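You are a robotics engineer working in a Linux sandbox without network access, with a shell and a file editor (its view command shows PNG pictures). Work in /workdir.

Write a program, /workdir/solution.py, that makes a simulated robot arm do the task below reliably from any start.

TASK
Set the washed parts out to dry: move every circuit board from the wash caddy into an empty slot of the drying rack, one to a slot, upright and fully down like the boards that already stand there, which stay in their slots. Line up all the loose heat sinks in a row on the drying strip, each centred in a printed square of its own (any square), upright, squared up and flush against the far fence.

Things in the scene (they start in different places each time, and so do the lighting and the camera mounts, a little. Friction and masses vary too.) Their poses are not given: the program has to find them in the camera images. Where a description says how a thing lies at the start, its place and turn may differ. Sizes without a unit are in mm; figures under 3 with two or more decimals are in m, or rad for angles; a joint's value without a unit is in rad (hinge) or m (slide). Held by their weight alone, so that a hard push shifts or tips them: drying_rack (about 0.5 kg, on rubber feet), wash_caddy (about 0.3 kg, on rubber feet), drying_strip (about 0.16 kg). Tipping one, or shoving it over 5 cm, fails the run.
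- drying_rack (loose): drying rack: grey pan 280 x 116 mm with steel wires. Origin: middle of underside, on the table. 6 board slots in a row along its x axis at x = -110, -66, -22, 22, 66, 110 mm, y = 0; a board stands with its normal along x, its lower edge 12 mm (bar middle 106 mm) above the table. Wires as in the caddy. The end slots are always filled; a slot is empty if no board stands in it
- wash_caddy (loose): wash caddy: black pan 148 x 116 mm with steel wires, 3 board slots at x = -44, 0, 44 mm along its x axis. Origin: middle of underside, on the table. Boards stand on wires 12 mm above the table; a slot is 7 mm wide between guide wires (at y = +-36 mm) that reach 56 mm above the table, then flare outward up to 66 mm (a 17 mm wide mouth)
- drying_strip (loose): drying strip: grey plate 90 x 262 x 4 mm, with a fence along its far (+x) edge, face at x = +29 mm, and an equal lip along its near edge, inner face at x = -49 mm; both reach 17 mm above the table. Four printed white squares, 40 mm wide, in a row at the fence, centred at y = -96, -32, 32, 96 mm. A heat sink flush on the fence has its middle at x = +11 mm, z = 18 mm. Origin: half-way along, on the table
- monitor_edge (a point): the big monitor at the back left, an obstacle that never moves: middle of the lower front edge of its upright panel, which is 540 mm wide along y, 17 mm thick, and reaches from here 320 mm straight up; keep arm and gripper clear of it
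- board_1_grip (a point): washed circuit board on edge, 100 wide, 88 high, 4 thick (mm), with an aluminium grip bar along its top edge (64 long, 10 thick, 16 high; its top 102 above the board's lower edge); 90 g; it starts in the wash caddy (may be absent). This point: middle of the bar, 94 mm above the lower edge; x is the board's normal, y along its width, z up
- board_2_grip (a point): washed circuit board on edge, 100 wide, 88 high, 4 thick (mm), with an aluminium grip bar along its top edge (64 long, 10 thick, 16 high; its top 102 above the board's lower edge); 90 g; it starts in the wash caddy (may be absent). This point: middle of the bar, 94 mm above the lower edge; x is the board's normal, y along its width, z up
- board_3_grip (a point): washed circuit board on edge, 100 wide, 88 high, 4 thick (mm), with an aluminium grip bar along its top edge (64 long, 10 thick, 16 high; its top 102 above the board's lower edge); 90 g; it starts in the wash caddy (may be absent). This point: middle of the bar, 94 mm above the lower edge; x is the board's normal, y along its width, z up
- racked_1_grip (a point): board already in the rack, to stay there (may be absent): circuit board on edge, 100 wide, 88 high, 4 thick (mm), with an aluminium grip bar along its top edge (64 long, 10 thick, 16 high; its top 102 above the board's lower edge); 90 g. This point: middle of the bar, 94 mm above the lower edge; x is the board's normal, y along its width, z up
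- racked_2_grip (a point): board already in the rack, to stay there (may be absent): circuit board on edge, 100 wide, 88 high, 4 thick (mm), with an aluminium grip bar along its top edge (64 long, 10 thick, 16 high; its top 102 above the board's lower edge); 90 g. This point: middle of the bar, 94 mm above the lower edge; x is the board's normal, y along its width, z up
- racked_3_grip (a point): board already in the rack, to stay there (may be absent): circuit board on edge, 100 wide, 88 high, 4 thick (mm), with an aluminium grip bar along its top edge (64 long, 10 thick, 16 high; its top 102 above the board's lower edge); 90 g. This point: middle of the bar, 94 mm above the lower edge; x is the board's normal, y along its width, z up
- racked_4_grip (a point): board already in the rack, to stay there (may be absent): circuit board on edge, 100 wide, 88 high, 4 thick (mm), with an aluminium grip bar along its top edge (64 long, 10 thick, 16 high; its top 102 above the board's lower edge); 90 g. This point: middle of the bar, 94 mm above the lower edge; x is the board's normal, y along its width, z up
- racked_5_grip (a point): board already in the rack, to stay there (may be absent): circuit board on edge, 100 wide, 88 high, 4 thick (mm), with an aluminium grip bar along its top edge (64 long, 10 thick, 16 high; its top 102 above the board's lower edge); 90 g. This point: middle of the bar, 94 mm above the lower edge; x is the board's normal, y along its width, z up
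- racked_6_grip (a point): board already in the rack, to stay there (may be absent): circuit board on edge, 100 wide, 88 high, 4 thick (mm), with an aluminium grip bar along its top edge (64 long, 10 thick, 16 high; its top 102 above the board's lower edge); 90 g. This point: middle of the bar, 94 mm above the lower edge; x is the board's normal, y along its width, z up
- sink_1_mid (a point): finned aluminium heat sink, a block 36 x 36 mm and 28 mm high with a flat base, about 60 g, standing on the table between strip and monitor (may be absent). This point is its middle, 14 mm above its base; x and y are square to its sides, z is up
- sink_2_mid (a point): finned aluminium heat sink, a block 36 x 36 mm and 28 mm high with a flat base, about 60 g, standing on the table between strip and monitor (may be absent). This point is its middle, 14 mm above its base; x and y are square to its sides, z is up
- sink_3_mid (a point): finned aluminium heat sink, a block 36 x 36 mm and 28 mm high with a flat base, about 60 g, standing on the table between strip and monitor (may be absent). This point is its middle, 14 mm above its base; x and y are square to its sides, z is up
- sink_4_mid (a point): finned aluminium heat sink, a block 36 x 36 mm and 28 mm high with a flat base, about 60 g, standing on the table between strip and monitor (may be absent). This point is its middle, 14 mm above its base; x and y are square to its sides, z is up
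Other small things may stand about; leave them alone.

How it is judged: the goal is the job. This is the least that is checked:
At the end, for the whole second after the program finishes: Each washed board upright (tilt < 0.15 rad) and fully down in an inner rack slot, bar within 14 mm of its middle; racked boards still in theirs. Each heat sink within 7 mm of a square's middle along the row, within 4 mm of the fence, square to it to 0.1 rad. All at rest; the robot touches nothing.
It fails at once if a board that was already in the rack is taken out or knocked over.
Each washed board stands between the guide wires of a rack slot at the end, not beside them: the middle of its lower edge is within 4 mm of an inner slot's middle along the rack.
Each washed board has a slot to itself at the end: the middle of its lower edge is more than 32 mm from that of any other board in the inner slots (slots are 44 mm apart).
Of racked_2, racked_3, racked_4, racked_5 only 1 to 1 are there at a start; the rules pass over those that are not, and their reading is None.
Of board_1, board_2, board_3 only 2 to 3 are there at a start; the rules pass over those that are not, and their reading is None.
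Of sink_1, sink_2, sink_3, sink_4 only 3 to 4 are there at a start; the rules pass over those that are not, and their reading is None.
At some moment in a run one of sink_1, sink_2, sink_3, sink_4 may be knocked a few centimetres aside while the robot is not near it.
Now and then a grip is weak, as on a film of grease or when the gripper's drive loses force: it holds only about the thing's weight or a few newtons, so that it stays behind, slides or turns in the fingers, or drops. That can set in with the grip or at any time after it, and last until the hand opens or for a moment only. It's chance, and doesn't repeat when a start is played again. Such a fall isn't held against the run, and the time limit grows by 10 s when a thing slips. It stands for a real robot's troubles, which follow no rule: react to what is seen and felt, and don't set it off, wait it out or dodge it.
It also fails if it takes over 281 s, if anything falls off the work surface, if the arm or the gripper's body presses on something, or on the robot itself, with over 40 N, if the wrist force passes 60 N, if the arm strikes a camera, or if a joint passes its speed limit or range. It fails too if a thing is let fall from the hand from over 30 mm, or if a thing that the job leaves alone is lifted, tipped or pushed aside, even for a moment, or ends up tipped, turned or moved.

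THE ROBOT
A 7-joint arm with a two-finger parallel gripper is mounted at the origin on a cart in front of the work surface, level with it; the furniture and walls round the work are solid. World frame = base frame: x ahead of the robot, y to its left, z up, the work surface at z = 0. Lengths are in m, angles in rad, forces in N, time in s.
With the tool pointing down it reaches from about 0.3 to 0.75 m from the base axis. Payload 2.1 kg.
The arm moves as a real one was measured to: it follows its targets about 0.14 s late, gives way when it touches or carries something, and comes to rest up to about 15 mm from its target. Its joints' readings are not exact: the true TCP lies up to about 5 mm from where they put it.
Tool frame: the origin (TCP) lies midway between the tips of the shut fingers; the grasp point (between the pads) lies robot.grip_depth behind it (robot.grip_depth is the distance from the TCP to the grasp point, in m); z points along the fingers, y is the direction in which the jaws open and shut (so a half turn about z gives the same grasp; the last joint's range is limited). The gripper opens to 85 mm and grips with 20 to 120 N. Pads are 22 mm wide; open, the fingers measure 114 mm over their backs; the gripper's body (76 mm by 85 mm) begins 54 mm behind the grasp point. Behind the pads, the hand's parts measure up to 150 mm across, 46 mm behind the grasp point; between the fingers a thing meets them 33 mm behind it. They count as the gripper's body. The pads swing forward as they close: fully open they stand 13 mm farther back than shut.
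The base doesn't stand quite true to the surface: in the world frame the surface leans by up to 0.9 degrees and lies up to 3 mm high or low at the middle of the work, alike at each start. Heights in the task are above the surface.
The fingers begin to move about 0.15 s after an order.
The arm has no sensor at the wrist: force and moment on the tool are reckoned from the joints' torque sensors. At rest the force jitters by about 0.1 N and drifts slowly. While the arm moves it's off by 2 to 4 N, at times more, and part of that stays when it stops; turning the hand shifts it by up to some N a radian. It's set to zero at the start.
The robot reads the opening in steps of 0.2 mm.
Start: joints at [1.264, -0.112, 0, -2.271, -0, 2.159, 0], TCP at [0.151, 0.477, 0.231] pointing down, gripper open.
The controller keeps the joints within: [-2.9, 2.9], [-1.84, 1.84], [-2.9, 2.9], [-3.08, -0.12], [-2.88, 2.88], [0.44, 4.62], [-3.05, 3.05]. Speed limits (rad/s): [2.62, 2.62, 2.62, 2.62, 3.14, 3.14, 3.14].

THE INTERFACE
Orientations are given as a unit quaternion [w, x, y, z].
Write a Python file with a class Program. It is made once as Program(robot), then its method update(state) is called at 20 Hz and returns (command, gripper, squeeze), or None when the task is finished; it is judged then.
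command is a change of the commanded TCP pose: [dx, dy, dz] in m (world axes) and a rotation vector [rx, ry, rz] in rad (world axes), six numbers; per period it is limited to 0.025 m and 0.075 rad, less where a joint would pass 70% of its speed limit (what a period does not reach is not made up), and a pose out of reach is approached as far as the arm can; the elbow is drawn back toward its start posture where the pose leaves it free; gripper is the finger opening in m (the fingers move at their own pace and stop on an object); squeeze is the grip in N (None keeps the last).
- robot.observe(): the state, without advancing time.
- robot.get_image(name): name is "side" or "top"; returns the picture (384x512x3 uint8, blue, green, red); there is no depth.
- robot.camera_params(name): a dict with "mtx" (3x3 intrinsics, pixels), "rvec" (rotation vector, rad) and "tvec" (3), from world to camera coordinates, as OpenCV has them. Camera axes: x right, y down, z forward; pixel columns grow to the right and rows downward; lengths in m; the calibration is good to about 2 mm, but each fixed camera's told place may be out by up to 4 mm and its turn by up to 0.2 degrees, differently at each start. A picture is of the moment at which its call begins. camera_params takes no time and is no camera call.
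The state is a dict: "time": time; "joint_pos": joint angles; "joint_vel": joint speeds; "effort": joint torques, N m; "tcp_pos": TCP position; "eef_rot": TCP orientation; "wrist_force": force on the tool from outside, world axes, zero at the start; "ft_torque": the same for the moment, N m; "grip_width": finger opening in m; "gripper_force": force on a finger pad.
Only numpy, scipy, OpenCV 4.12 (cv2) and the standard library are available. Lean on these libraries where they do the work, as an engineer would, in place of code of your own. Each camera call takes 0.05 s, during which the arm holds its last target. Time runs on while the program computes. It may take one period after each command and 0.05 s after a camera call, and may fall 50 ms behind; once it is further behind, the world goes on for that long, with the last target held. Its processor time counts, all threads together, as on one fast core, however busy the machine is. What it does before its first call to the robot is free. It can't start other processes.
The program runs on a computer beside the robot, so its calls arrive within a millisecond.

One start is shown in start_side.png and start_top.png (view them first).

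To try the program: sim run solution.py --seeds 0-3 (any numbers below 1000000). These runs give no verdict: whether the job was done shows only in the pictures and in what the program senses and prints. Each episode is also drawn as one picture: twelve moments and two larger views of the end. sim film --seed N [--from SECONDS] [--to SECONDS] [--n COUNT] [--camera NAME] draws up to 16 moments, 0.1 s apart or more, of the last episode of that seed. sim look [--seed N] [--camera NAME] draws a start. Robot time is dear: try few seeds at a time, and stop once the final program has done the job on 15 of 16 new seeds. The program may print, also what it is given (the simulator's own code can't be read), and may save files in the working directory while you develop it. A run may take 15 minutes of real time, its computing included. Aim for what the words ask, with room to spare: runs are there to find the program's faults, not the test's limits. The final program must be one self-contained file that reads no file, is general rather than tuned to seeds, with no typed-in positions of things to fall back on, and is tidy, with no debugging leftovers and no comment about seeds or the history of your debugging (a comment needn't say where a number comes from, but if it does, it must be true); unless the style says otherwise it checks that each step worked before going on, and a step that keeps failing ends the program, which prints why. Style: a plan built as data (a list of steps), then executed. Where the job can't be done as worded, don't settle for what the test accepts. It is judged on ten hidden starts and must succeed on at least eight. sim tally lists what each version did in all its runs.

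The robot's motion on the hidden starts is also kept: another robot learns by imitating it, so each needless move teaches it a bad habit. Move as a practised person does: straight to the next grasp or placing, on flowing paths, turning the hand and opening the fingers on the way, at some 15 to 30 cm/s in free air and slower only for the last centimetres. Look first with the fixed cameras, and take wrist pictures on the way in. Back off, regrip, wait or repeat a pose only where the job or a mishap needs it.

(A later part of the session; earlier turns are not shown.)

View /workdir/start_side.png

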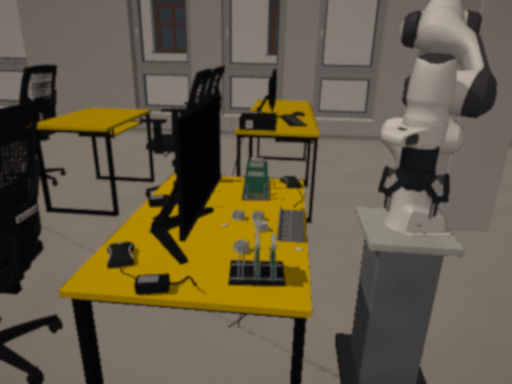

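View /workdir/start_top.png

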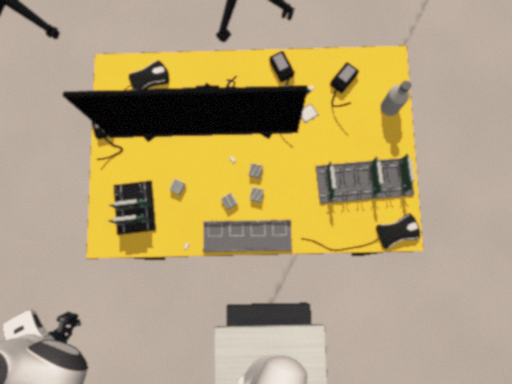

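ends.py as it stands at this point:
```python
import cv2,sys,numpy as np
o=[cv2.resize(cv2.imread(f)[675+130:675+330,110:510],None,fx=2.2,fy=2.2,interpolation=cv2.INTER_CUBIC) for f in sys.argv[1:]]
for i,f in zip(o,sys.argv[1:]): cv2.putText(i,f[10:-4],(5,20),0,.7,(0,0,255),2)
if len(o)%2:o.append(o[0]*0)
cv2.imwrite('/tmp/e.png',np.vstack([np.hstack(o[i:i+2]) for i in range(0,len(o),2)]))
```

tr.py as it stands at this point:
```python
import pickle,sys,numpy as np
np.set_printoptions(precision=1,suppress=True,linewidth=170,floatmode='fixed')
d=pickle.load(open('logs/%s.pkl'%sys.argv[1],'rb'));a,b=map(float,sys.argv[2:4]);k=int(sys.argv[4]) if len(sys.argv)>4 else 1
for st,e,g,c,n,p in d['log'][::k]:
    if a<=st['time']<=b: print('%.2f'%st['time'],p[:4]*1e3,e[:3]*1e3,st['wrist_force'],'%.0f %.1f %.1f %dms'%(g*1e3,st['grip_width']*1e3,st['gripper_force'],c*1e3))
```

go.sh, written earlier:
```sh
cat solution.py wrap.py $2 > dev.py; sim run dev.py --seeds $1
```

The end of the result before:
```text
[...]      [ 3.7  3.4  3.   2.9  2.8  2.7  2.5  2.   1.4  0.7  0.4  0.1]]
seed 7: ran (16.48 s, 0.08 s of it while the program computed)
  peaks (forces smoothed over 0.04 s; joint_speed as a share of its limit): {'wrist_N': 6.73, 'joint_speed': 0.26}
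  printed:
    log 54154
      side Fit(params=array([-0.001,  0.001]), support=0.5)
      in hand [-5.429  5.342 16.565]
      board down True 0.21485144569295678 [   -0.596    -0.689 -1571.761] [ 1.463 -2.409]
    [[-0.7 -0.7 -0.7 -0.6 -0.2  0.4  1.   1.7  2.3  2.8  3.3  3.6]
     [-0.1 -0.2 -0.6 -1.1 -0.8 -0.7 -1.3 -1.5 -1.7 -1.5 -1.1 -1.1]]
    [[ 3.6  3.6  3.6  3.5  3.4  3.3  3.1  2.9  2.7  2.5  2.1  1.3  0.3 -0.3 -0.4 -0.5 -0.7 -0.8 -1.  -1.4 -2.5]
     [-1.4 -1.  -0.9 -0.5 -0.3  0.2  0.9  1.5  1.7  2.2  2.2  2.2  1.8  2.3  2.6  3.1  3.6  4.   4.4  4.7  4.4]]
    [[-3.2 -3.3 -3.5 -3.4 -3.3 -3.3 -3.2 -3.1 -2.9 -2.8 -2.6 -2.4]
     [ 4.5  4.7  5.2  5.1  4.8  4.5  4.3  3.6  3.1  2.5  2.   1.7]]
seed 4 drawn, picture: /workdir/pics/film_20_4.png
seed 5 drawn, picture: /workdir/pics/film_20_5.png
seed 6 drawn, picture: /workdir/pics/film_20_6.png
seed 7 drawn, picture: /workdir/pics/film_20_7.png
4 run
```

```bash
cd /workdir; sh go.sh 4-11 > out.txt; grep -v "square \|Step(\|side Fit\|grasp \[" out.txt
```

```text
seed 4: ran (44.58 s, 0.07 s of it while the program computed)
  peaks (forces smoothed over 0.04 s; joint_speed as a share of its limit): {'wrist_N': 10.62, 'joint_speed': 0.3}
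  printed:
    log 13523
      in hand [-7.277  6.89  -8.629]
      board down True 0.6379308520594734 [   -0.12     -0.869 -1572.402] [-3.496 -0.884]
      sink down True -0.8727460196495327 [ 3.201  0.105 -1.222] [-1.383 -1.541] -1.2731836877243508
      in hand [1.32  7.106 9.893]
      board down True 0.728965943941895 [   -0.602    -1.199 -1573.398] [-2.9   -1.227]
      sink down True -0.7814349991678536 [ 4.55   0.486 -4.488] [-1.164 -1.308] -1.7051790889951224
      in hand [-5.088  6.556  6.637]
      board down True 0.4520511270682259 [   -0.362    -0.99  -1575.092] [-1.899 -1.186]
      sink down True -0.8120206089243208 [4.249 0.241 1.955] [-1.284 -1.7  ] -1.4963030531515948
    All boards are racked and all sinks lined up.
seed 5: ran (42.38 s, 0.08 s of it while the program computed)
  peaks (forces smoothed over 0.04 s; joint_speed as a share of its limit): {'wrist_N': 10.81, 'joint_speed': 0.33}
  printed:
    log 79913
      sink down True -0.8102591909032106 [ 3.961  0.009 -0.427] [ 1.338 -2.35 ] -1.4146840206144637
        stray 0.19363454 [-0.003  0.117] 0.0
      in hand [  2.714   8.13  -23.592]
      board down True 0.6148152377483118 [   -1.166    -0.852 -1571.318] [-0.252 -2.293]
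      sink down True -0.7492867450420576 [ 4.252  0.139 -4.345] [ 2.171 -1.598] -1.9140388264170336
      in hand [  4.283   7.305 -22.67 ]
      board down True 0.4490983238073787 [   -1.092    -0.937 -1571.508] [ 0.021 -2.416]
      sink down True -0.6885592614416236 [ 4.353  0.599 -5.593] [ 2.446 -1.865] -1.4689500072938093
      sink down True -0.9632434176223177 [ 3.266  0.698 -5.266] [ 1.776 -2.034] -1.7384468322701805
        stray 0.547627 [-0.017 -0.011] 0.0
        stray 0.101500444 [-0.042  0.013] 0.0
    All boards are racked and all sinks lined up.
seed 6: ran (56.98 s, 0.08 s of it while the program computed)
  peaks (forces smoothed over 0.04 s; joint_speed as a share of its limit): {'wrist_N': 14.86, 'joint_speed': 0.41}
  printed:
    log 49724
      sink down True -1.6018130613338275 [ 1.236 -0.321  4.943] [ 3.037 -3.76 ] 0.5508782357358565
      in hand [ 5.371  7.142 -4.054]
      board down True 0.8087598173728283 [   -0.97     -0.563 -1571.806] [ 2.272 -3.503]
      sink down True -0.5810581916142408 [ 0.059 -1.277  1.284] [ 3.39  -2.827] 2.796350667506736
      in hand [1.509 7.221 6.331]
      board down True 48.16712734507235 [    0.546    -1.061 -1571.287] [ 1.894 -3.89 ]
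    rack_board failed: the board did not go into its slot.
      new plan 7
      sink down True -1.0100308710788777 [4.435 0.092 1.386] [ 3.203 -2.074] -1.7762423565746686
      in hand [-0.535  5.937 11.862]
      board down True 0.0034270088533489007 [   -0.489    -0.6   -1571.888] [ 1.573 -3.003]
      sink down True -0.8759958014811081 [ 4.908 -0.221 -1.585] [ 3.061 -1.951] -2.1072195224040446
    All boards are racked and all sinks lined up.
seed 7: ran (47.33 s, 0.07 s of it while the program computed)
  peaks (forces smoothed over 0.04 s; joint_speed as a share of its limit): {'wrist_N': 8.49, 'joint_speed': 0.37}
  printed:
    log 54154
    rack_board failed: the part is not in the fingers (opening 1 mm).
      new plan 13
      in hand [-5.203  4.855 17.421]
      board down True 0.397682154547524 [   -0.614    -0.504 -1571.696] [ 1.641 -2.47 ]
      sink down True -0.7265684201120705 [ 4.617 -0.559  3.883] [ 2.186 -2.029] -1.1870130478818959
      in hand [-3.283  4.565 26.392]
      board down True 46.252788535934506 [   -1.753    -1.116 -1572.16 ] [ 1.572 -2.644]
    rack_board failed: the board did not go into its slot.
      new plan 7
    pick_sink failed: the part is not in the fingers (opening 0 mm).
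      new plan 7
      sink down True 3.697185200849631 [12.398  0.054 -2.627] [ 3.107 -0.827] -10.34124703122059
    rack_board failed: the part is not in the fingers (opening 1 mm).
    Stopped: rack_board keeps failing: the part is not in the fingers (opening 1 mm).
seed 8: ran (46.48 s, 0.08 s of it while the program computed)
  peaks (forces smoothed over 0.04 s; joint_speed as a share of its limit): {'wrist_N': 10.1, 'joint_speed': 0.52}
  printed:
    log 70639
      in hand [ -2.684   5.669 -21.952]
      board down True 0.06539182660611487 [   -1.053    -0.618 -1571.727] [ 0.217 -3.059]
        stray 0.30018622 [-0.036 -0.103] 0.0
        stray 0.16565615 [-0.039 -0.069] 0.0
      sink down True -0.8940672858275857 [ 2.746 -0.566  3.301] [ 3.001 -3.689] 0.5380653735131867
      in hand [ -1.564   6.561 -27.525]
      board down True 0.4654251180889607 [   -0.669    -0.727 -1572.246] [-0.057 -2.433]
        stray 0.26262426 [-0.038 -0.094] 0.0
        stray 0.17301731 [-0.036 -0.058] 0.0
      new plan 7
      sink down True -0.969608771953085 [ 3.325 -0.082 -0.312] [ 3.102 -1.827] -1.4926428864888241
      in hand [ -1.22    7.024 -24.807]
      board down True 0.04237774339771461 [   -0.628    -0.753 -1574.308] [ 1.305 -2.305]
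        stray 0.14873312 [-0.039 -0.026] 0.0
        stray 0.12656116 [-0.036  0.014] 0.0
        stray 0.10753956 [ 0.008 -0.067] 0.0
        stray 0.057712935 [-0.044 -0.06 ] 0.0
      sink down True -1.075029246818446 [ 4.225 -0.521 -0.497] [ 2.795 -1.582] -2.149277283601776
    All boards are racked and all sinks lined up.
seed 9: ran (39.23 s, 0.08 s of it while the program computed)
  peaks (forces smoothed over 0.04 s; joint_speed as a share of its limit): {'wrist_N': 9.67, 'joint_speed': 0.34}
  printed:
    log 78498
      sink down True -0.9937233041638315 [ 4.523  0.513 -1.524] [ 7.683 -0.671] -1.515179060765849
      in hand [  3.269   5.103 -19.129]
      board down True 0.32833851278908643 [   -0.824    -0.683 -1571.643] [5.221 0.153]
        stray 0.69562507 [-0.037 -0.096] 0.0
        stray 0.06393304 [ 0.018 -0.1  ] 0.0
      sink down True -0.9472309258985074 [ 3.915  0.27  -1.307] [8.41 0.01] -1.1907598747022483
      in hand [3.131 5.631 2.749]
      board down True 0.14670430032764914 [   -0.504    -0.871 -1571.454] [5.301 0.358]
        stray 0.6464787 [-0.032 -0.063] 0.0
        stray 0.13088237 [ 0.021 -0.1  ] 0.0
        stray 0.05202568 [ 0.018 -0.066] 0.0
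      sink down False -10.120363403120857 [ 4.522  0.309 -2.264] [8.012 0.75 ] -1.7527716481416358
    All boards are racked and all sinks lined up.
seed 10: ran (51.98 s, 0.08 s of it while the program computed)
  peaks (forces smoothed over 0.04 s; joint_speed as a share of its limit): {'wrist_N': 10.32, 'joint_speed': 0.51}
  printed:
    log 25412
      in hand [ 0.653  3.964 18.288]
      board down True 0.5128790208061701 [   -1.045    -0.512 -1571.399] [ 0.69  -1.939]
      sink down True -0.9780138294430314 [ 2.917 -1.212  4.591] [ 1.695 -1.514] 0.41735900906037543
    rack_board failed: the part is not in the fingers (opening 1 mm).
      new plan 9
      in hand [ 0.791  3.327 -0.106]
      board down True 0.4269247159850581 [   -1.838    -0.673 -1570.699] [ 0.844 -2.463]
      sink down True -0.7657288987912847 [ 3.902  0.183 -3.658] [ 2.67 -1.51] -1.5460424973843703
      in hand [-0.341  4.97   4.369]
      board down True 48.3975792229424 [   -0.789    -0.604 -1572.402] [ 1.136 -2.511]
    rack_board failed: the board did not go into its slot.
      new plan 3
      sink down True -1.1374872273040884 [3.186 0.011 0.562] [ 3.144 -1.927] -1.3678650662712981
    All boards are racked and all sinks lined up.
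seed 11: ran (53.04 s, 0.09 s of it while the program computed)
  peaks (forces smoothed over 0.04 s; joint_speed as a share of its limit): {'wrist_N': 10.66, 'joint_speed': 0.45}
  printed:
    log 81998
      sink down True -1.2159527558702963 [ 3.793 -0.163  0.631] [-2.513 -1.697] -1.5986902588217782
      in hand [ -6.473  -0.399 -42.834]
      board down True -1.0409481803845821 [    0.061    -0.779 -1571.782] [-4.327 -0.049]
      sink down True -0.8772455661906452 [ 3.786  0.131 -2.351] [-0.793 -2.397] -1.6620392351958209
      in hand [-6.305  3.054 -9.289]
      board down True 0.6943169424290796 [    0.187    -0.688 -1572.323] [-4.388  0.008]
      new plan 7
      sink down True -0.5154929930273542 [ 3.51   0.241 -5.203] [-1.198 -1.447] -1.3828495870692843
      in hand [-3.516  2.612  6.218]
      board down True 0.499032979243641 [    0.268    -0.591 -1572.638] [-4.696 -0.247]
      sink down True -1.1134370623315446 [ 3.411 -0.282  0.687] [-0.541 -1.695] -1.7358429184870359
    All boards are racked and all sinks lined up.
seed 4 drawn, picture: /workdir/pics/film_28_4.png
seed 5 drawn, picture: /workdir/pics/film_28_5.png
seed 6 drawn, picture: /workdir/pics/film_28_6.png
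seed 7 drawn, picture: /workdir/pics/film_28_7.png
seed 8 drawn, picture: /workdir/pics/film_28_8.png
seed 9 drawn, picture: /workdir/pics/film_28_9.png
seed 10 drawn, picture: /workdir/pics/film_28_10.png
seed 11 drawn, picture: /workdir/pics/film_28_11.png
8 run
```

```bash
cd /workdir; python3 ends.py pics/film_28_{4,5,6,7,8,9,10,11}.png; awk '/^seed (6|7|10):/{p=1} /^seed (8|11):/{p=0} p' out.txt | grep "Step\|fail\|seed"
```

View /tmp/e.png

```text
seed 6: ran (56.98 s, 0.08 s of it while the program computed)
    0.0 Step(action='pick_sink', target=array([ 0.614, -0.051, -0.112]))
    4.2 Step(action='line_up_sink', target=0)
    7.7 Step(action='pick_board', target=array([0.486, 0.394, 0.092]))
    11.2 Step(action='rack_board', target=1)
    16.7 Step(action='pick_sink', target=array([0.612, 0.022, 0.059]))
    19.8 Step(action='line_up_sink', target=1)
    22.4 Step(action='pick_board', target=array([0.442, 0.39 , 0.092]))
    25.7 Step(action='rack_board', target=2)
    rack_board failed: the board did not go into its slot.
    30.4 Step(action='inspect', target=None)
    33.7 Step(action='pick_sink', target=array([0.575, 0.15 , 0.304]))
    36.6 Step(action='line_up_sink', target=2)
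    39.1 Step(action='pick_board', target=array([0.399, 0.379, 0.092]))
    42.3 Step(action='rack_board', target=4)
    47.5 Step(action='pick_sink', target=array([ 0.591,  0.218, -0.074]))
    50.9 Step(action='line_up_sink', target=3)
    53.5 Step(action='inspect', target=None)
seed 7: ran (47.33 s, 0.07 s of it while the program computed)
    0.0 Step(action='pick_board', target=array([0.525, 0.386, 0.104]))
    3.0 Step(action='rack_board', target=1)
    rack_board failed: the part is not in the fingers (opening 1 mm).
    4.0 Step(action='inspect', target=None)
    5.6 Step(action='pick_board', target=array([0.52 , 0.385, 0.104]))
    8.0 Step(action='rack_board', target=1)
    13.4 Step(action='pick_sink', target=array([ 0.539, -0.043, -0.589]))
    16.4 Step(action='line_up_sink', target=0)
    19.0 Step(action='pick_board', target=array([0.481, 0.383, 0.104]))
    22.4 Step(action='rack_board', target=2)
    rack_board failed: the board did not go into its slot.
    27.0 Step(action='inspect', target=None)
    30.2 Step(action='pick_sink', target=array([0.566, 0.092, 0.272]))
    pick_sink failed: the part is not in the fingers (opening 0 mm).
    34.2 Step(action='inspect', target=None)
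    36.6 Step(action='pick_sink', target=array([0.519, 0.068, 0.272]))
    39.5 Step(action='line_up_sink', target=2)
    41.9 Step(action='pick_board', target=array([0.443, 0.369, 0.105]))
    45.0 Step(action='rack_board', target=4)
    rack_board failed: the part is not in the fingers (opening 1 mm).
    Stopped: rack_board keeps failing: the part is not in the fingers (opening 1 mm).
seed 10: ran (51.98 s, 0.08 s of it while the program computed)
    0.0 Step(action='pick_board', target=array([0.553, 0.288, 0.054]))
    3.2 Step(action='rack_board', target=1)
    8.2 Step(action='pick_sink', target=array([ 0.592, -0.033,  0.09 ]))
    11.3 Step(action='line_up_sink', target=0)
    14.5 Step(action='pick_board', target=array([0.509, 0.29 , 0.054]))
    17.8 Step(action='rack_board', target=2)
    rack_board failed: the part is not in the fingers (opening 1 mm).
    18.8 Step(action='inspect', target=None)
    20.5 Step(action='pick_board', target=array([0.507, 0.29 , 0.054]))
    22.9 Step(action='rack_board', target=2)
    27.7 Step(action='pick_sink', target=array([ 0.554,  0.026, -1.187]))
    30.7 Step(action='line_up_sink', target=1)
    33.1 Step(action='pick_board', target=array([0.465, 0.281, 0.054]))
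    36.3 Step(action='rack_board', target=3)
    rack_board failed: the board did not go into its slot.
    40.3 Step(action='inspect', target=None)
    43.4 Step(action='pick_sink', target=array([ 0.589,  0.162, -0.34 ]))
    46.3 Step(action='line_up_sink', target=3)
    48.7 Step(action='inspect', target=None)
```

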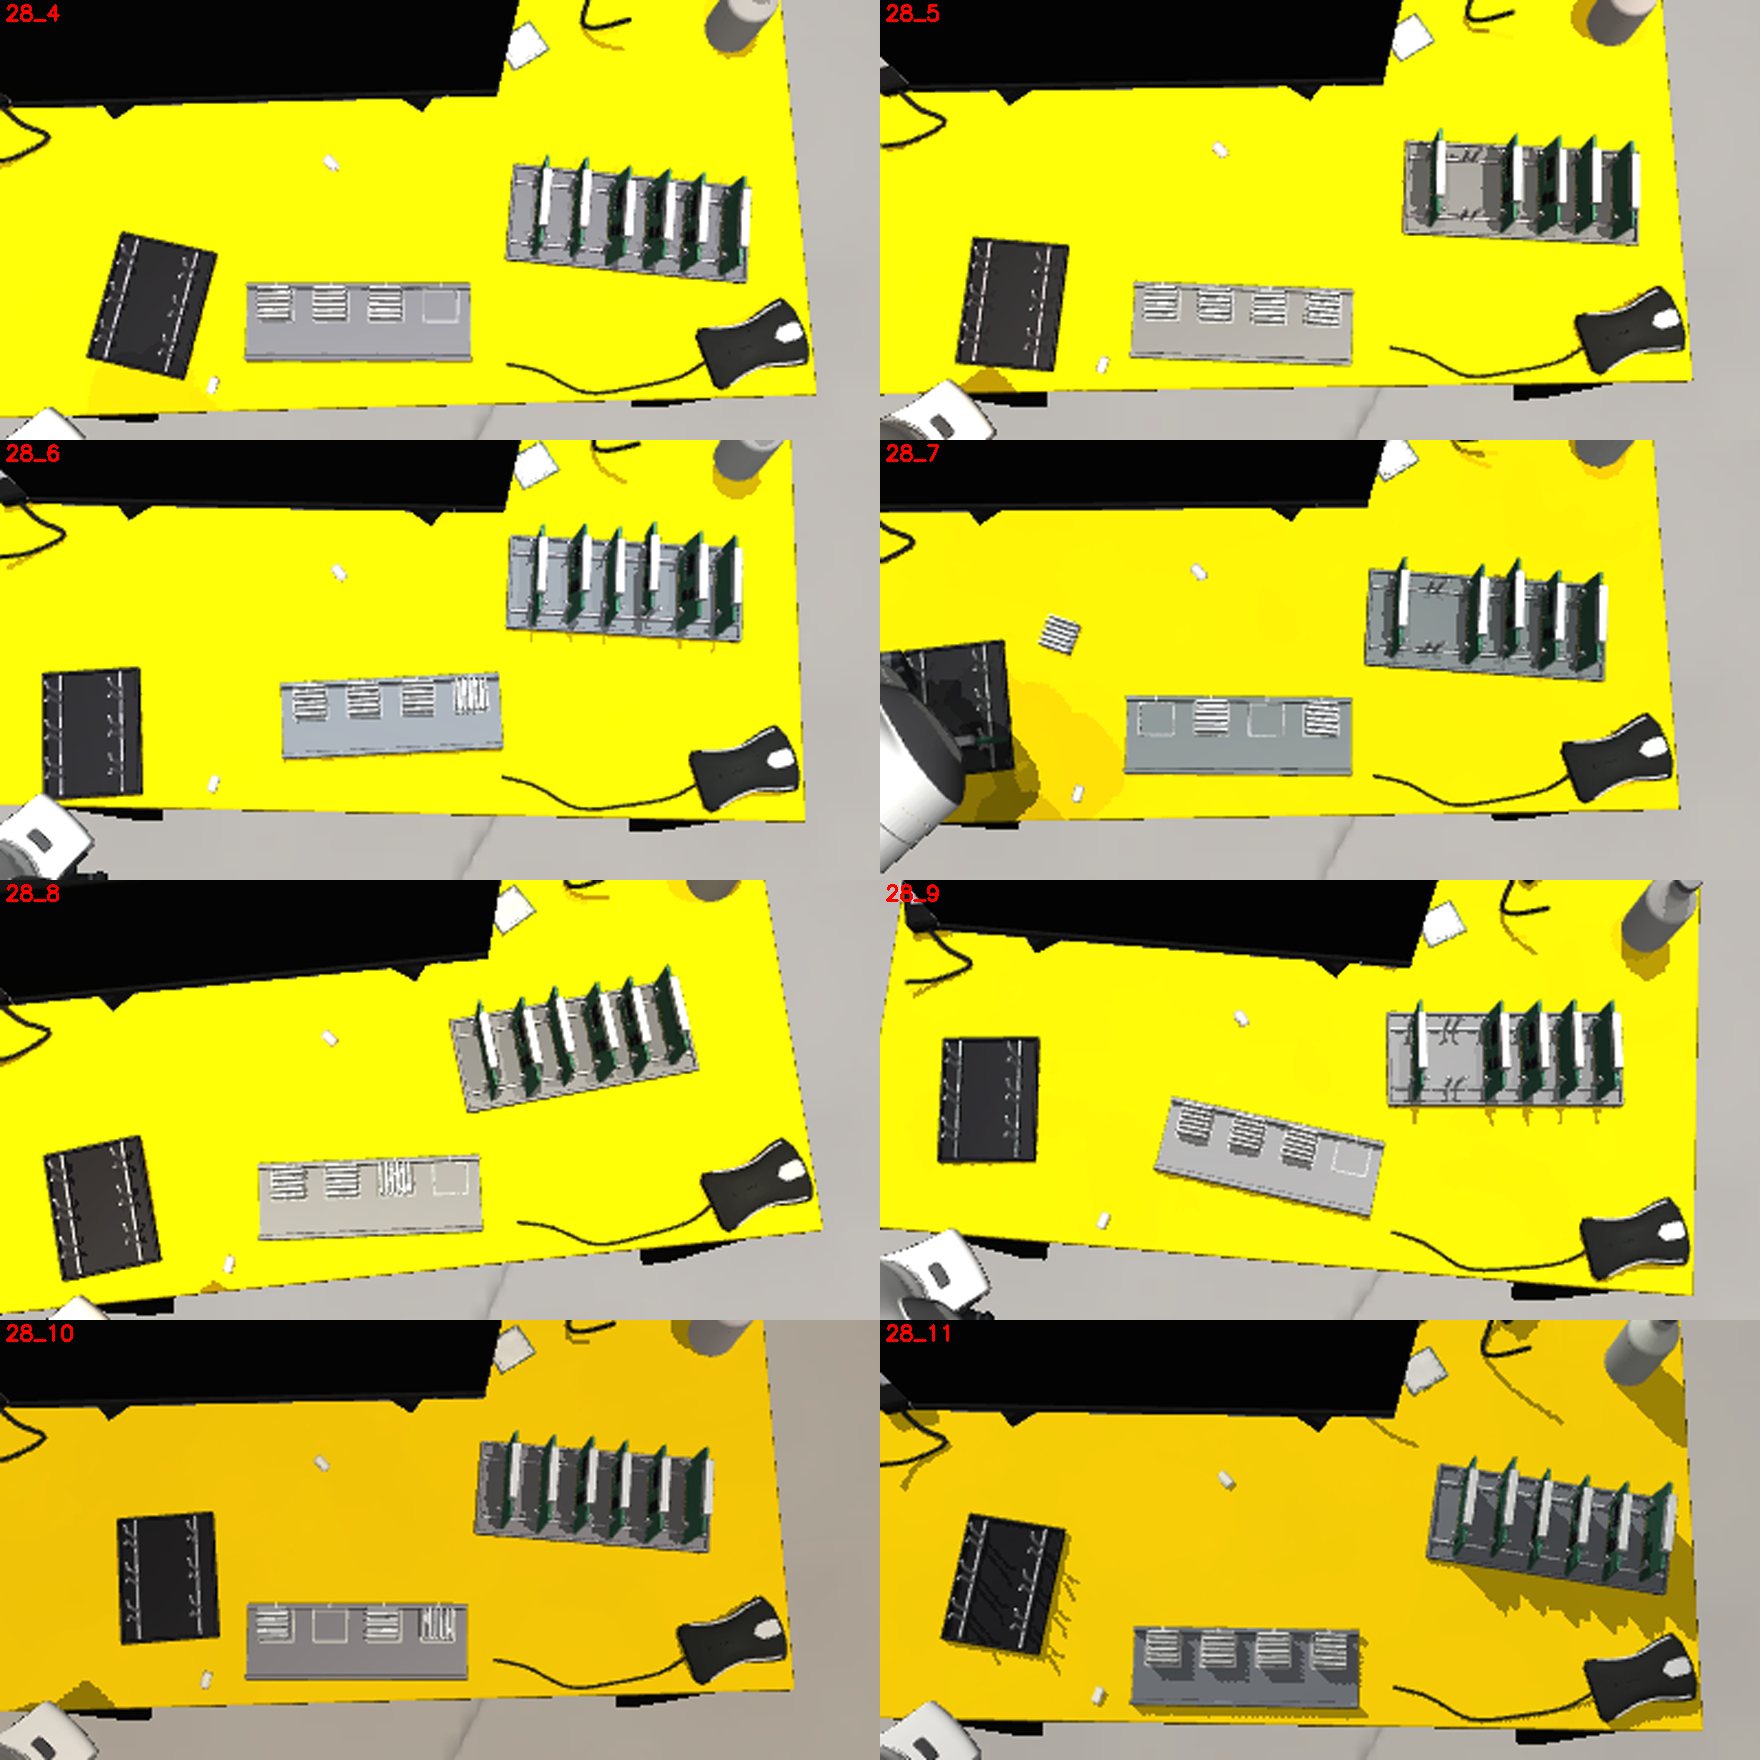

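```bash
cd /workdir; python3 tr.py 49724 29.0 30.2;echo; python3 tr.py 54154 26 26.7; echo; python3 tr.py 54154 2.7 4.0; echo;python3 tr.py 54154 44.8 46; echo; python3 tr.py 25412 17.6 18.6; echo; python3 tr.py 78498 33.4 36.3 2;  python3 - <<'E'
import pickle,glob,numpy as np
for f in sorted(glob.glob('/workdir/logs/[0-9]*.pkl')):
    d=pickle.load(open(f,'rb'));o=[];cur=[]
    for st,e,g,c,n,p in d['log']:
        if g==0 and st['gripper_force']>0: cur.append((st['gripper_force'],st['grip_width']*1e3))
        elif cur and g>0:
            a=np.array(cur[2:] or cur);o.append('F%.0f-%.0f w%.1f-%.1f'%(a[:,0].min(),a[:,0].max(),a[:,1].min(),a[:,1].max()));cur=[]
    print(f[-9:-4],' | '.join(o))
E
```

```text
29.03 [ 618.3 -220.0  228.7   92.2] [ 0.5 -0.3  0.5] [ 0.5 -4.0 -0.2] 0 9.1 53.4 0ms
29.08 [ 621.6 -231.3  227.3   61.8] [ 0.4 -0.0  0.3] [ 0.4 -3.0 -0.9] 0 9.1 53.4 0ms
29.13 [ 624.8 -241.7  225.1   36.5] [-0.0  0.6 -0.0] [ 0.4 -5.1  0.1] 0 9.1 53.4 0ms
29.18 [ 627.7 -251.1  221.4   15.2] [-0.5  1.6 -0.3] [ 1.4 -4.3  0.5] 0 9.1 53.4 0ms
29.23 [ 629.3 -258.9  216.2   -3.7] [-0.1  2.7 -0.3] [ 1.8 -4.4  0.3] 0 9.1 53.4 0ms
29.28 [ 630.2 -265.0  209.4  -19.3] [0.5 3.7 0.3] [-0.1 -4.2  1.1] 0 9.1 53.4 0ms
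29.33 [ 631.2 -269.5  201.3  -30.2] [0.5 4.6 1.3] [ 0.7 -3.6  1.2] 0 9.1 53.4 0ms
29.38 [ 632.5 -272.3  192.8  -34.8] [-0.1  5.1  2.6] [ 0.6 -3.4  0.7] 0 9.1 53.4 0ms
29.43 [ 634.0 -273.3  184.6  -35.1] [-1.2  4.8  3.5] [ 0.8 -4.0  0.2] 0 9.1 53.4 0ms
29.48 [ 635.4 -272.9  177.1  -33.6] [-2.5  3.8  3.8] [ 1.1 -4.4 -0.6] 0 9.1 53.4 0ms
29.53 [ 636.4 -271.8  170.7  -32.0] [-3.5  2.6  3.7] [ 1.8 -3.5 -1.1] 0 9.1 53.4 0ms
29.58 [ 637.0 -270.8  165.2  -31.9] [-4.0  1.5  3.1] [ 3.6 -2.2 -1.1] 0 9.1 53.4 0ms
29.63 [ 636.8 -270.0  160.6  -32.5] [-3.8  0.7  2.3] [ 3.4 -2.6 -1.2] 0 9.1 53.4 0ms
29.68 [ 635.9 -269.5  156.7  -33.1] [-2.9  0.2  1.3] [ 2.4 -3.8 -0.5] 0 9.1 53.4 1ms
29.73 [ 634.8 -269.3  153.4  -34.2] [-1.9 -0.0  0.4] [ 2.4 -4.5  0.0] 0 9.1 53.4 0ms
29.78 [ 634.1 -269.3  150.4  -35.3] [-1.1  0.0 -0.6] [ 1.9 -4.0  1.6] 0 9.1 53.4 0ms
29.83 [ 633.8 -269.3  147.4  -36.2] [-0.8  0.1 -1.4] [ 1.4 -4.0  1.5] 0 9.1 53.4 0ms
29.88 [ 633.9 -269.2  144.1  -36.5] [-0.9 -0.1 -1.9] [ 1.0 -3.6  2.1] 0 9.1 53.4 0ms
29.93 [ 633.9 -268.8  140.4  -36.3] [-1.0 -0.5 -1.9] [-0.4 -3.3  2.2] 0 9.1 53.4 0ms
29.98 [ 634.1 -268.8  136.3  -35.6] [0.0 0.0 0.0] [-0.2 -4.1  3.6] 30 9.1 53.7 0ms
30.03 [ 634.3 -270.3  133.0  -35.1] [-0.3  1.6  3.3] [ 0.6 -3.4  0.9] 30 9.1 53.4 0ms
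30.08 [ 634.1 -271.1  131.2  -38.3] [-0.0  2.4  5.2] [ 1.1 -3.3 -0.9] 30 9.1 53.4 0ms
30.13 [ 634.5 -270.5  131.5  -40.6] [-0.4  1.7  4.8] [ 0.2 -4.4 -0.3] 30 9.1 53.3 0ms
30.18 [ 635.7 -269.6  133.3  -39.7] [-1.7  0.8  3.0] [ 0.4 -3.2  0.0] 30 15.1 0.0 0ms

26.02 [ 578.2 -264.0  179.9  -82.3] [-1.3  4.6  2.9] [-1.4 -3.2 -0.6] 0 9.1 48.5 0ms
26.07 [ 579.7 -262.7  173.0  -80.9] [-2.7  3.0  2.9] [-1.1 -3.1 -0.1] 0 9.1 48.5 0ms
26.12 [ 580.5 -261.3  166.9  -79.0] [-3.5  1.6  2.8] [-1.1 -3.4 -0.9] 0 9.1 48.5 0ms
26.18 [ 580.2 -260.3  161.6  -77.8] [-3.2  0.5  2.5] [-1.6 -2.1 -0.2] 0 9.1 48.5 0ms
26.23 [ 579.1 -259.8  157.2  -78.1] [-2.1  0.1  1.9] [-1.3 -1.2 -1.4] 0 9.1 48.5 0ms
26.27 [ 577.9 -260.0  153.7  -79.4] [-1.0  0.3  1.1] [-1.9 -2.1 -1.0] 0 9.1 48.5 0ms
26.32 [ 577.3 -260.6  150.8  -81.1] [-0.3  0.9 -0.0] [-1.3 -1.6 -0.4] 0 9.1 48.5 1ms
26.38 [ 577.0 -261.1  148.0  -82.3] [-0.0  1.4 -1.1] [-1.0 -1.9  1.1] 0 9.1 48.5 0ms
26.43 [ 577.0 -261.1  145.0  -82.6] [ 0.0  1.4 -1.8] [-0.9 -2.2  0.3] 0 9.1 48.5 0ms
26.48 [ 577.0 -260.6  141.4  -82.1] [ 0.0  0.9 -2.1] [-0.8 -2.2  1.0] 0 9.1 48.6 0ms
26.52 [ 577.4 -260.3  137.7  -81.5] [-0.4  0.6 -2.0] [-1.2 -4.7  2.3] 0 9.1 48.6 0ms
26.57 [ 577.9 -261.6  134.2  -82.6] [0.0 0.0 0.0] [-0.1 -4.3  3.9] 30 9.1 49.4 1ms
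26.62 [ 577.9 -263.2  131.1  -84.8] [0.0 1.7 3.1] [ 0.3 -5.0 -0.4] 30 9.1 48.7 0ms
26.68 [ 577.2 -264.0  129.0  -86.4] [0.7 2.4 5.2] [ 0.6 -4.8 -2.6] 30 9.1 48.8 0ms

2.77 [ 526.4  387.0   88.9 1676.4] [-1.1 -1.4  0.1] [-0.6  2.4  0.9] 0 29.9 0.0 0ms
2.83 [ 526.3  387.3   88.9 1676.6] [-1.1 -1.6  0.1] [-0.5  2.4  1.0] 0 24.0 0.0 1ms
2.88 [ 526.3  387.4   88.8 1676.7] [-1.0 -1.7  0.2] [-0.6  2.4  1.1] 0 16.7 0.0 0ms
2.92 [ 526.2  387.4   88.8 1676.6] [-1.0 -1.8  0.2] [-1.1  2.1  3.2] 0 9.5 26.7 0ms
2.98 [ 526.5  387.5   88.9 1676.3] [-1.2 -1.8  0.1] [-0.5  2.4  1.4] 0 9.1 53.6 2ms
3.02 [ 526.5  387.5   88.9 1676.0] [-1.2 -1.8  0.1] [-0.4  2.2  2.1] 0 9.1 53.7 0ms
3.08 [ 526.5  387.4   88.8 1676.3] [-1.2 -1.8  0.2] [-0.7  2.2  1.9] 0 9.1 53.7 1ms
3.12 [ 526.5  387.5   88.8 1677.2] [-1.2 -1.8  0.2] [-1.2  1.9  1.8] 0 9.1 53.8 0ms
3.17 [ 526.5  387.5   88.9 1678.5] [-1.2 -1.9  0.3] [-0.6  2.2  0.4] 0 9.7 15.4 0ms
3.23 [ 526.5  387.5   89.0 1679.1] [-1.2 -1.8  0.8] [-1.0  2.1 -0.1] 0 9.9 3.7 0ms
3.27 [ 526.9  387.4   89.8 1678.4] [-1.6 -1.8  1.4] [-0.5  1.9 -1.2] 0 10.0 2.6 1ms
3.33 [ 527.3  387.4   91.7 1676.9] [-2.0 -1.8  2.1] [-0.5  2.3 -1.7] 0 10.2 2.3 0ms
3.38 [ 527.0  387.3   95.2 1676.3] [-1.7 -1.6  2.9] [-0.1  1.4 -2.2] 0 10.2 1.0 0ms
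3.42 [ 526.1  386.9  100.8 1676.7] [-0.8 -1.3  3.2] [-0.2  1.6 -2.9] 0 10.0 0.8 0ms
3.48 [ 525.3  386.5  108.6 1677.1] [-0.0 -0.8  2.7] [-0.2  0.1 -2.5] 0 10.0 1.3 0ms
3.52 [ 525.0  386.2  118.6 1676.9] [ 0.3 -0.6  1.3] [-1.4  0.4 -1.3] 0 8.4 0.0 0ms
3.58 [ 525.0  386.0  129.9 1676.3] [ 0.2  0.3 -1.0] [-2.1  1.6 -2.5] 30 0.9 0.0 0ms
3.62 [ 525.0  385.9  141.6 1676.0] [ 0.2  0.2 -3.2] [-0.3  1.3 -1.5] 30 0.0 0.0 0ms
3.67 [ 524.7  385.8  152.7 1676.7] [ 0.5  0.0 -4.8] [-2.2  1.2 -1.5] 30 0.0 0.0 0ms
3.73 [ 524.3  385.6  162.8 1676.4] [ 1.0 -0.0 -5.4] [-2.1 -0.6 -1.9] 30 0.0 0.0 0ms
3.77 [ 524.0  385.1  171.5 1675.0] [ 1.3  0.2 -4.9] [-0.9 -0.8 -2.4] 30 6.0 0.0 0ms
3.83 [ 524.0  384.7  178.8 1673.7] [ 1.3  0.5 -3.7] [-1.0  0.1 -1.7] 30 13.4 0.0 1ms
3.88 [ 524.3  384.3  184.7 1673.1] [ 1.0  0.6 -2.4] [-1.0  1.1 -1.6] 30 20.8 0.0 1ms
3.92 [ 524.8  384.2  189.3 1672.9] [ 0.5  0.6 -1.6] [-1.7  0.3 -0.4] 30 28.3 0.0 0ms
3.98 [ 525.4  384.3  192.3 1672.8] [-0.0  0.4 -1.3] [-0.8  0.7 -0.3] 30 29.9 0.0 1ms

44.83 [ 444.5  370.5   88.0 1679.9] [-1.9 -1.5  1.0] [-1.3  0.8  0.4] 0 29.9 0.0 0ms
44.88 [ 444.8  370.1   87.9 1679.3] [-2.2 -1.2  1.1] [-1.1  0.7 -0.3] 0 24.0 0.0 0ms
44.92 [ 445.0  369.9   87.9 1678.9] [-2.4 -0.9  1.1] [-1.3  0.7 -0.2] 0 16.7 0.0 0ms
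44.98 [ 445.0  369.8   87.9 1679.1] [-2.4 -0.9  1.1] [-5.9 -0.3  5.8] 0 9.5 38.8 0ms
45.02 [ 444.5  370.2   88.1 1680.1] [-1.9 -1.2  0.9] [-1.6 -0.1 -0.2] 0 9.1 48.5 1ms
45.08 [ 444.3  370.4   88.2 1681.0] [-1.7 -1.5  0.8] [-1.0  0.2 -0.6] 0 9.1 48.6 0ms
45.12 [ 444.4  370.4   88.1 1681.2] [-1.7 -1.4  0.9] [-1.9  0.3  0.3] 0 9.1 48.8 0ms
45.17 [ 444.4  370.3   87.9 1680.9] [-1.7 -1.3  1.1] [-1.9  0.5  0.4] 0 9.1 49.0 0ms
45.23 [ 444.5  370.1   88.0 1680.3] [-1.8 -1.2  1.1] [-1.8  0.2 -1.8] 0 9.7 15.4 0ms
45.27 [ 444.5  370.1   88.2 1679.0] [-1.8 -1.1  1.5] [-1.5  0.0 -2.2] 0 9.9 6.0 1ms
45.33 [ 444.6  370.3   89.1 1677.6] [-2.0 -1.3  2.1] [-1.3  0.1 -2.3] 0 9.9 5.0 0ms
45.38 [ 444.7  370.5   91.1 1677.7] [-2.0 -1.5  2.7] [-1.6  0.7 -2.7] 0 9.9 4.7 0ms
45.42 [ 444.4  370.0   94.6 1678.1] [-1.8 -1.0  3.4] [-0.6  1.2 -2.3] 0 9.9 3.0 0ms
45.48 [ 444.1  368.9  100.2 1677.3] [-1.5  0.0  3.8] [-1.3  0.9 -3.4] 0 9.9 2.4 0ms
45.52 [ 444.0  367.9  108.1 1675.8] [-1.3  1.0  3.3] [-0.1  1.6 -3.8] 0 9.9 2.8 1ms
45.58 [ 443.8  367.4  117.9 1674.9] [-1.1  1.5  1.9] [-0.0 -0.1 -2.8] 0 8.2 0.0 1ms
45.62 [ 443.5  367.4  129.2 1675.1] [-1.2  2.9 -0.3] [ 0.5  0.1 -1.2] 30 0.9 0.0 0ms
45.67 [ 443.2  367.7  140.9 1675.9] [-0.8  2.1 -2.5] [ 0.0  1.9 -1.8] 30 0.0 0.0 0ms
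45.73 [ 442.7  368.2  152.3 1678.3] [-0.2  1.1 -4.4] [ 0.3  1.7 -1.7] 30 0.0 0.0 0ms
45.77 [ 442.0  368.6  162.5 1677.7] [ 0.7  0.2 -5.1] [-1.1  1.8 -0.1] 30 0.0 0.0 0ms
45.83 [ 441.4  368.3  171.3 1675.3] [ 1.4 -0.1 -4.7] [-1.0 -0.1  0.4] 30 6.0 0.0 0ms
45.88 [ 441.4  367.5  178.7 1672.8] [ 1.6  0.4 -3.6] [-0.8 -0.2  0.8] 30 13.4 0.0 0ms
45.92 [ 442.0  366.4  184.8 1671.4] [ 1.0  1.0 -2.5] [-1.1 -0.3  0.1] 30 20.8 0.0 0ms
45.98 [ 443.0  365.7  189.4 1669.9] [ 0.1  1.4 -1.7] [-1.3 -0.2 -0.7] 30 28.3 0.0 0ms

17.63 [ 510.9  290.2   88.5 1628.4] [-2.1 -0.6  0.5] [-1.4 -1.1 -0.3] 0 29.9 0.0 0ms
17.68 [ 510.8  290.4   88.4 1629.0] [-1.9 -0.8  0.6] [-1.7 -1.2 -0.5] 0 24.0 0.0 0ms
17.73 [ 510.7  290.5   88.4 1629.4] [-1.8 -0.8  0.6] [-1.3 -1.2 -0.3] 0 16.7 0.0 0ms
17.78 [ 510.8  290.3   88.3 1629.4] [-1.9 -0.7  0.7] [-1.2 -1.0  0.8] 0 9.3 26.7 0ms
17.83 [ 510.9  290.2   88.3 1629.4] [-2.1 -0.5  0.7] [-1.5 -0.6  0.9] 0 9.1 54.0 1ms
17.88 [ 511.0  290.1   88.3 1629.5] [-2.2 -0.5  0.7] [-1.9 -0.7  1.2] 0 9.1 54.0 0ms
17.93 [ 511.0  290.1   88.3 1629.6] [-2.2 -0.5  0.7] [-2.0 -0.9  1.1] 0 9.1 54.0 0ms
17.98 [ 511.0  290.2   88.4 1629.0] [-2.1 -0.6  0.7] [-1.5 -1.2  0.7] 0 9.1 53.9 0ms
18.03 [ 511.0  290.2   88.4 1627.7] [-2.2 -0.6  0.7] [-1.6 -1.2 -0.4] 0 9.1 53.8 0ms
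18.08 [ 511.1  290.3   88.6 1625.9] [-2.2 -0.6  1.1] [-1.6 -1.0 -1.8] 0 9.9 10.0 0ms
18.13 [ 511.2  290.5   89.2 1625.7] [-2.4 -0.8  1.9] [-2.0 -1.2 -2.2] 0 9.9 4.5 0ms
18.18 [ 511.5  290.6   91.0 1626.7] [-2.6 -0.9  2.8] [-1.3 -1.3 -2.6] 0 9.9 3.8 0ms
18.23 [ 511.3  290.1   94.3 1626.9] [-2.4 -0.4  3.8] [-0.3 -0.9 -3.8] 0 9.9 3.4 0ms
18.28 [ 510.6  289.1   99.7 1625.8] [-1.7  0.6  4.3] [-0.3 -0.3 -3.1] 0 9.9 2.8 0ms
18.33 [ 509.7  288.2  107.5 1624.7] [-0.8  1.4  3.9] [-0.5 -0.8 -3.2] 0 9.9 2.2 0ms
18.38 [ 509.3  288.1  117.5 1624.5] [-0.4  1.6  2.4] [-0.2 -1.3 -1.2] 0 8.9 0.0 0ms
18.43 [ 509.2  288.5  129.0 1625.0] [-0.6  2.5 -0.1] [-1.4  0.2 -0.8] 30 1.3 0.0 0ms
18.48 [ 509.2  288.9  141.0 1625.7] [-0.4  1.6 -2.6] [-0.6 -0.9 -2.1] 30 0.0 0.0 0ms
18.53 [ 508.7  289.4  152.4 1627.8] [ 0.1  0.6 -4.5] [-0.7 -2.6 -1.9] 30 0.0 0.0 0ms
18.58 [ 507.9  289.5  162.6 1627.2] [ 1.0 -0.1 -5.2] [-2.0 -0.9 -1.5] 30 0.0 0.0 0ms

33.43 [521.2 211.9  42.9 137.0] [-4.1 -4.5 -1.4] [-2.9 -1.2 -2.0] 0 35.0 51.3 0ms
33.53 [510.4 182.0  48.5  30.9] [ 0.9 -1.0 -3.2] [-1.6 -1.3  0.2] 0 35.0 51.3 9ms
33.68 [506.5 166.0  43.1 -24.7] [ 1.6 -0.1 -0.9] [-2.2 -1.0 -0.5] 0 35.0 51.3 0ms
33.78 [503.1 152.7  36.3 -74.7] [ 2.6  2.1 -0.2] [-3.5 -2.5 -1.6] 0 35.0 51.3 0ms
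33.88 [ 500.6  144.4   31.0 -103.2] [ 3.7  3.9 -1.7] [-3.7 -2.6 -1.6] 0 35.0 51.3 0ms
33.98 [ 501.2  142.9   26.4 -116.4] [ 2.5  2.6 -2.8] [-4.1 -2.3 -0.7] 0 35.0 51.1 0ms
34.08 [ 500.2  142.8   21.4 -116.2] [ 3.4  2.1 -1.1] [-3.9 -3.4 -0.9] 0 35.5 23.2 0ms
34.18 [ 499.7  142.9   18.6 -115.7] [3.9 1.9 0.5] [-3.9 -3.2 -2.3] 0 35.5 21.4 0ms
34.28 [ 501.5  143.5   19.4 -115.6] [ 2.7  1.3 -0.4] [-3.1 -3.2 -2.9] 0 35.5 21.3 0ms
34.38 [ 505.1  144.5   21.2 -115.8] [ 1.3  0.1 -2.3] [-3.5 -3.6 -2.6] 0 35.5 21.3 0ms
34.48 [ 507.9  144.2   21.2 -117.7] [ 2.0 -0.1 -2.3] [-4.7 -2.3 -3.2] 0 35.5 21.3 0ms
34.58 [ 512.1  143.3   20.0 -121.4] [ 1.4  0.4 -1.3] [-3.1 -2.1 -3.1] 0 35.5 21.3 0ms
34.68 [ 516.0  142.7   17.9 -121.4] [ 0.2  0.7 -0.4] [-3.4 -1.3 -1.6] 0 35.5 21.4 0ms
34.78 [ 517.0  143.0   15.4 -120.7] [0.2 0.3 0.4] [-2.5 -2.3 -2.1] 0 35.5 21.3 0ms
34.88 [ 516.8  143.5   13.5 -119.7] [ 0.6 -0.3  0.2] [-2.0 -2.3 -0.3] 0 35.5 21.0 0ms
34.98 [ 517.1  143.6   13.4 -119.8] [ 0.3 -0.4 -1.7] [-1.9 -2.1 -0.0] 0 35.5 21.1 0ms
35.08 [ 517.2  143.6   12.8 -120.0] [ 0.3 -0.3 -3.1] [-1.6 -2.4  0.3] 0 35.5 21.5 0ms
35.18 [ 517.4  143.5   10.5 -119.4] [ 0.1 -0.3 -2.8] [-2.3 -2.2  0.5] 0 35.5 21.4 0ms
35.28 [ 517.2  143.6    7.3 -118.9] [ 0.2 -0.3 -1.3] [-2.4 -2.3  0.1] 0 35.7 21.3 0ms
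35.38 [ 517.2  143.6    5.1 -118.6] [ 0.3 -0.3 -0.0] [-3.3 -1.9 -0.2] 0 35.7 21.3 0ms
35.48 [ 517.2  143.6    4.8 -118.2] [ 0.2 -0.3  0.1] [-4.2 -2.4 -0.5] 48 35.7 21.2 29ms
35.63 [ 517.2  143.5    4.7 -117.9] [ 0.2 -0.3  0.2] [-3.4 -2.3 -1.8] 48 41.7 0.0 1ms
35.73 [ 517.2  143.2    4.5 -117.5] [0.2 0.0 0.4] [-3.4 -2.2 -1.9] 48 48.0 0.0 0ms
35.83 [ 517.3  143.1    4.5 -117.5] [0.1 0.1 0.4] [-3.7 -2.1 -1.8] 48 48.0 0.0 0ms
35.93 [ 517.4  143.3    4.6 -117.3] [ 0.0 -0.0  1.1] [-3.9 -1.9 -2.1] 48 48.0 0.0 0ms
36.03 [ 518.6  143.7    5.5 -117.2] [-1.1 -0.4  4.2] [-3.9 -2.4 -3.5] 48 48.0 0.0 0ms
36.13 [ 519.1  144.0   11.5 -117.1] [-1.7 -0.8  8.4] [-2.7 -1.7 -6.0] 48 48.0 0.0 1ms
36.23 [ 519.9  144.8   28.3 -116.9] [-3.2 -1.0  7.5] [-2.3 -2.9 -5.0] 48 48.0 0.0 0ms
13523 F53-54 w9.1-9.1 | F51-53 w35.0-35.0 | F54-54 w9.1-9.1 | F51-53 w35.0-35.0 | F53-54 w9.1-9.1 | F51-51 w35.0-35.0
25412 F54-54 w8.9-9.1 | F51-52 w35.0-35.0 | F2-54 w9.1-9.9 | F54-54 w9.1-9.1 | F51-52 w35.0-35.0 | F52-53 w9.1-9.1 | F51-51 w35.0-35.0
49724 F52-53 w35.0-35.0 | F54-54 w9.1-9.1 | F51-52 w35.0-35.0 | F53-54 w9.1-9.1 | F51-51 w35.0-35.0 | F53-54 w9.1-9.1 | F51-52 w35.0-35.0
54154 F1-54 w9.1-10.2 | F53-53 w9.1-9.1 | F50-50 w35.2-35.2 | F49-49 w9.1-9.1 | F51-51 w35.0-35.0 | F2-49 w9.1-9.9
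57962 F53-54 w9.1-9.1 | F51-51 w35.0-35.0 | F54-54 w9.1-9.1 | F51-51 w35.0-35.0 | F53-54 w9.1-9.1 | F51-52 w35.0-35.0
65861 F52-52 w35.0-35.0 | F53-54 w9.1-9.1 | F51-52 w35.0-35.0 | F7-56 w8.9-9.9 | F51-52 w35.0-35.0 | F14-51 w35.0-35.7
70639 F54-54 w9.1-9.1 | F50-51 w35.0-35.0 | F54-54 w9.1-9.1 | F51-52 w35.0-35.0 | F53-54 w9.1-9.1 | F51-52 w35.0-35.0
78498 F51-52 w35.0-35.0 | F53-54 w9.1-9.1 | F50-52 w35.0-35.0 | F53-54 w9.1-9.1 | F21-53 w35.0-35.7
79913 F52-52 w35.0-35.0 | F54-54 w9.1-9.1 | F50-51 w35.0-35.0 | F53-54 w9.1-9.1 | F51-52 w35.0-35.0 | F51-52 w35.0-35.0
81998 F52-52 w35.0-35.0 | F14-54 w9.1-9.9 | F50-52 w35.0-35.0 | F53-54 w9.1-9.1 | F51-52 w35.0-35.0 | F54-54 w9.1-9.1 | F51-52 w35.0-35.0
89029 F51-52 w35.0-35.0 | F54-54 w9.1-9.1 | F51-51 w35.0-35.0 | F54-54 w9.1-9.1 | F52-52 w35.0-35.0 | F53-54 w9.1-9.1 | F51-51 w35.0-35.0
98358 F52-52 w35.0-35.0 | F53-54 w9.1-9.1 | F51-51 w35.0-35.0 | F53-54 w9.1-9.1 | F51-53 w35.0-35.0 | F51-51 w35.0-35.0
```

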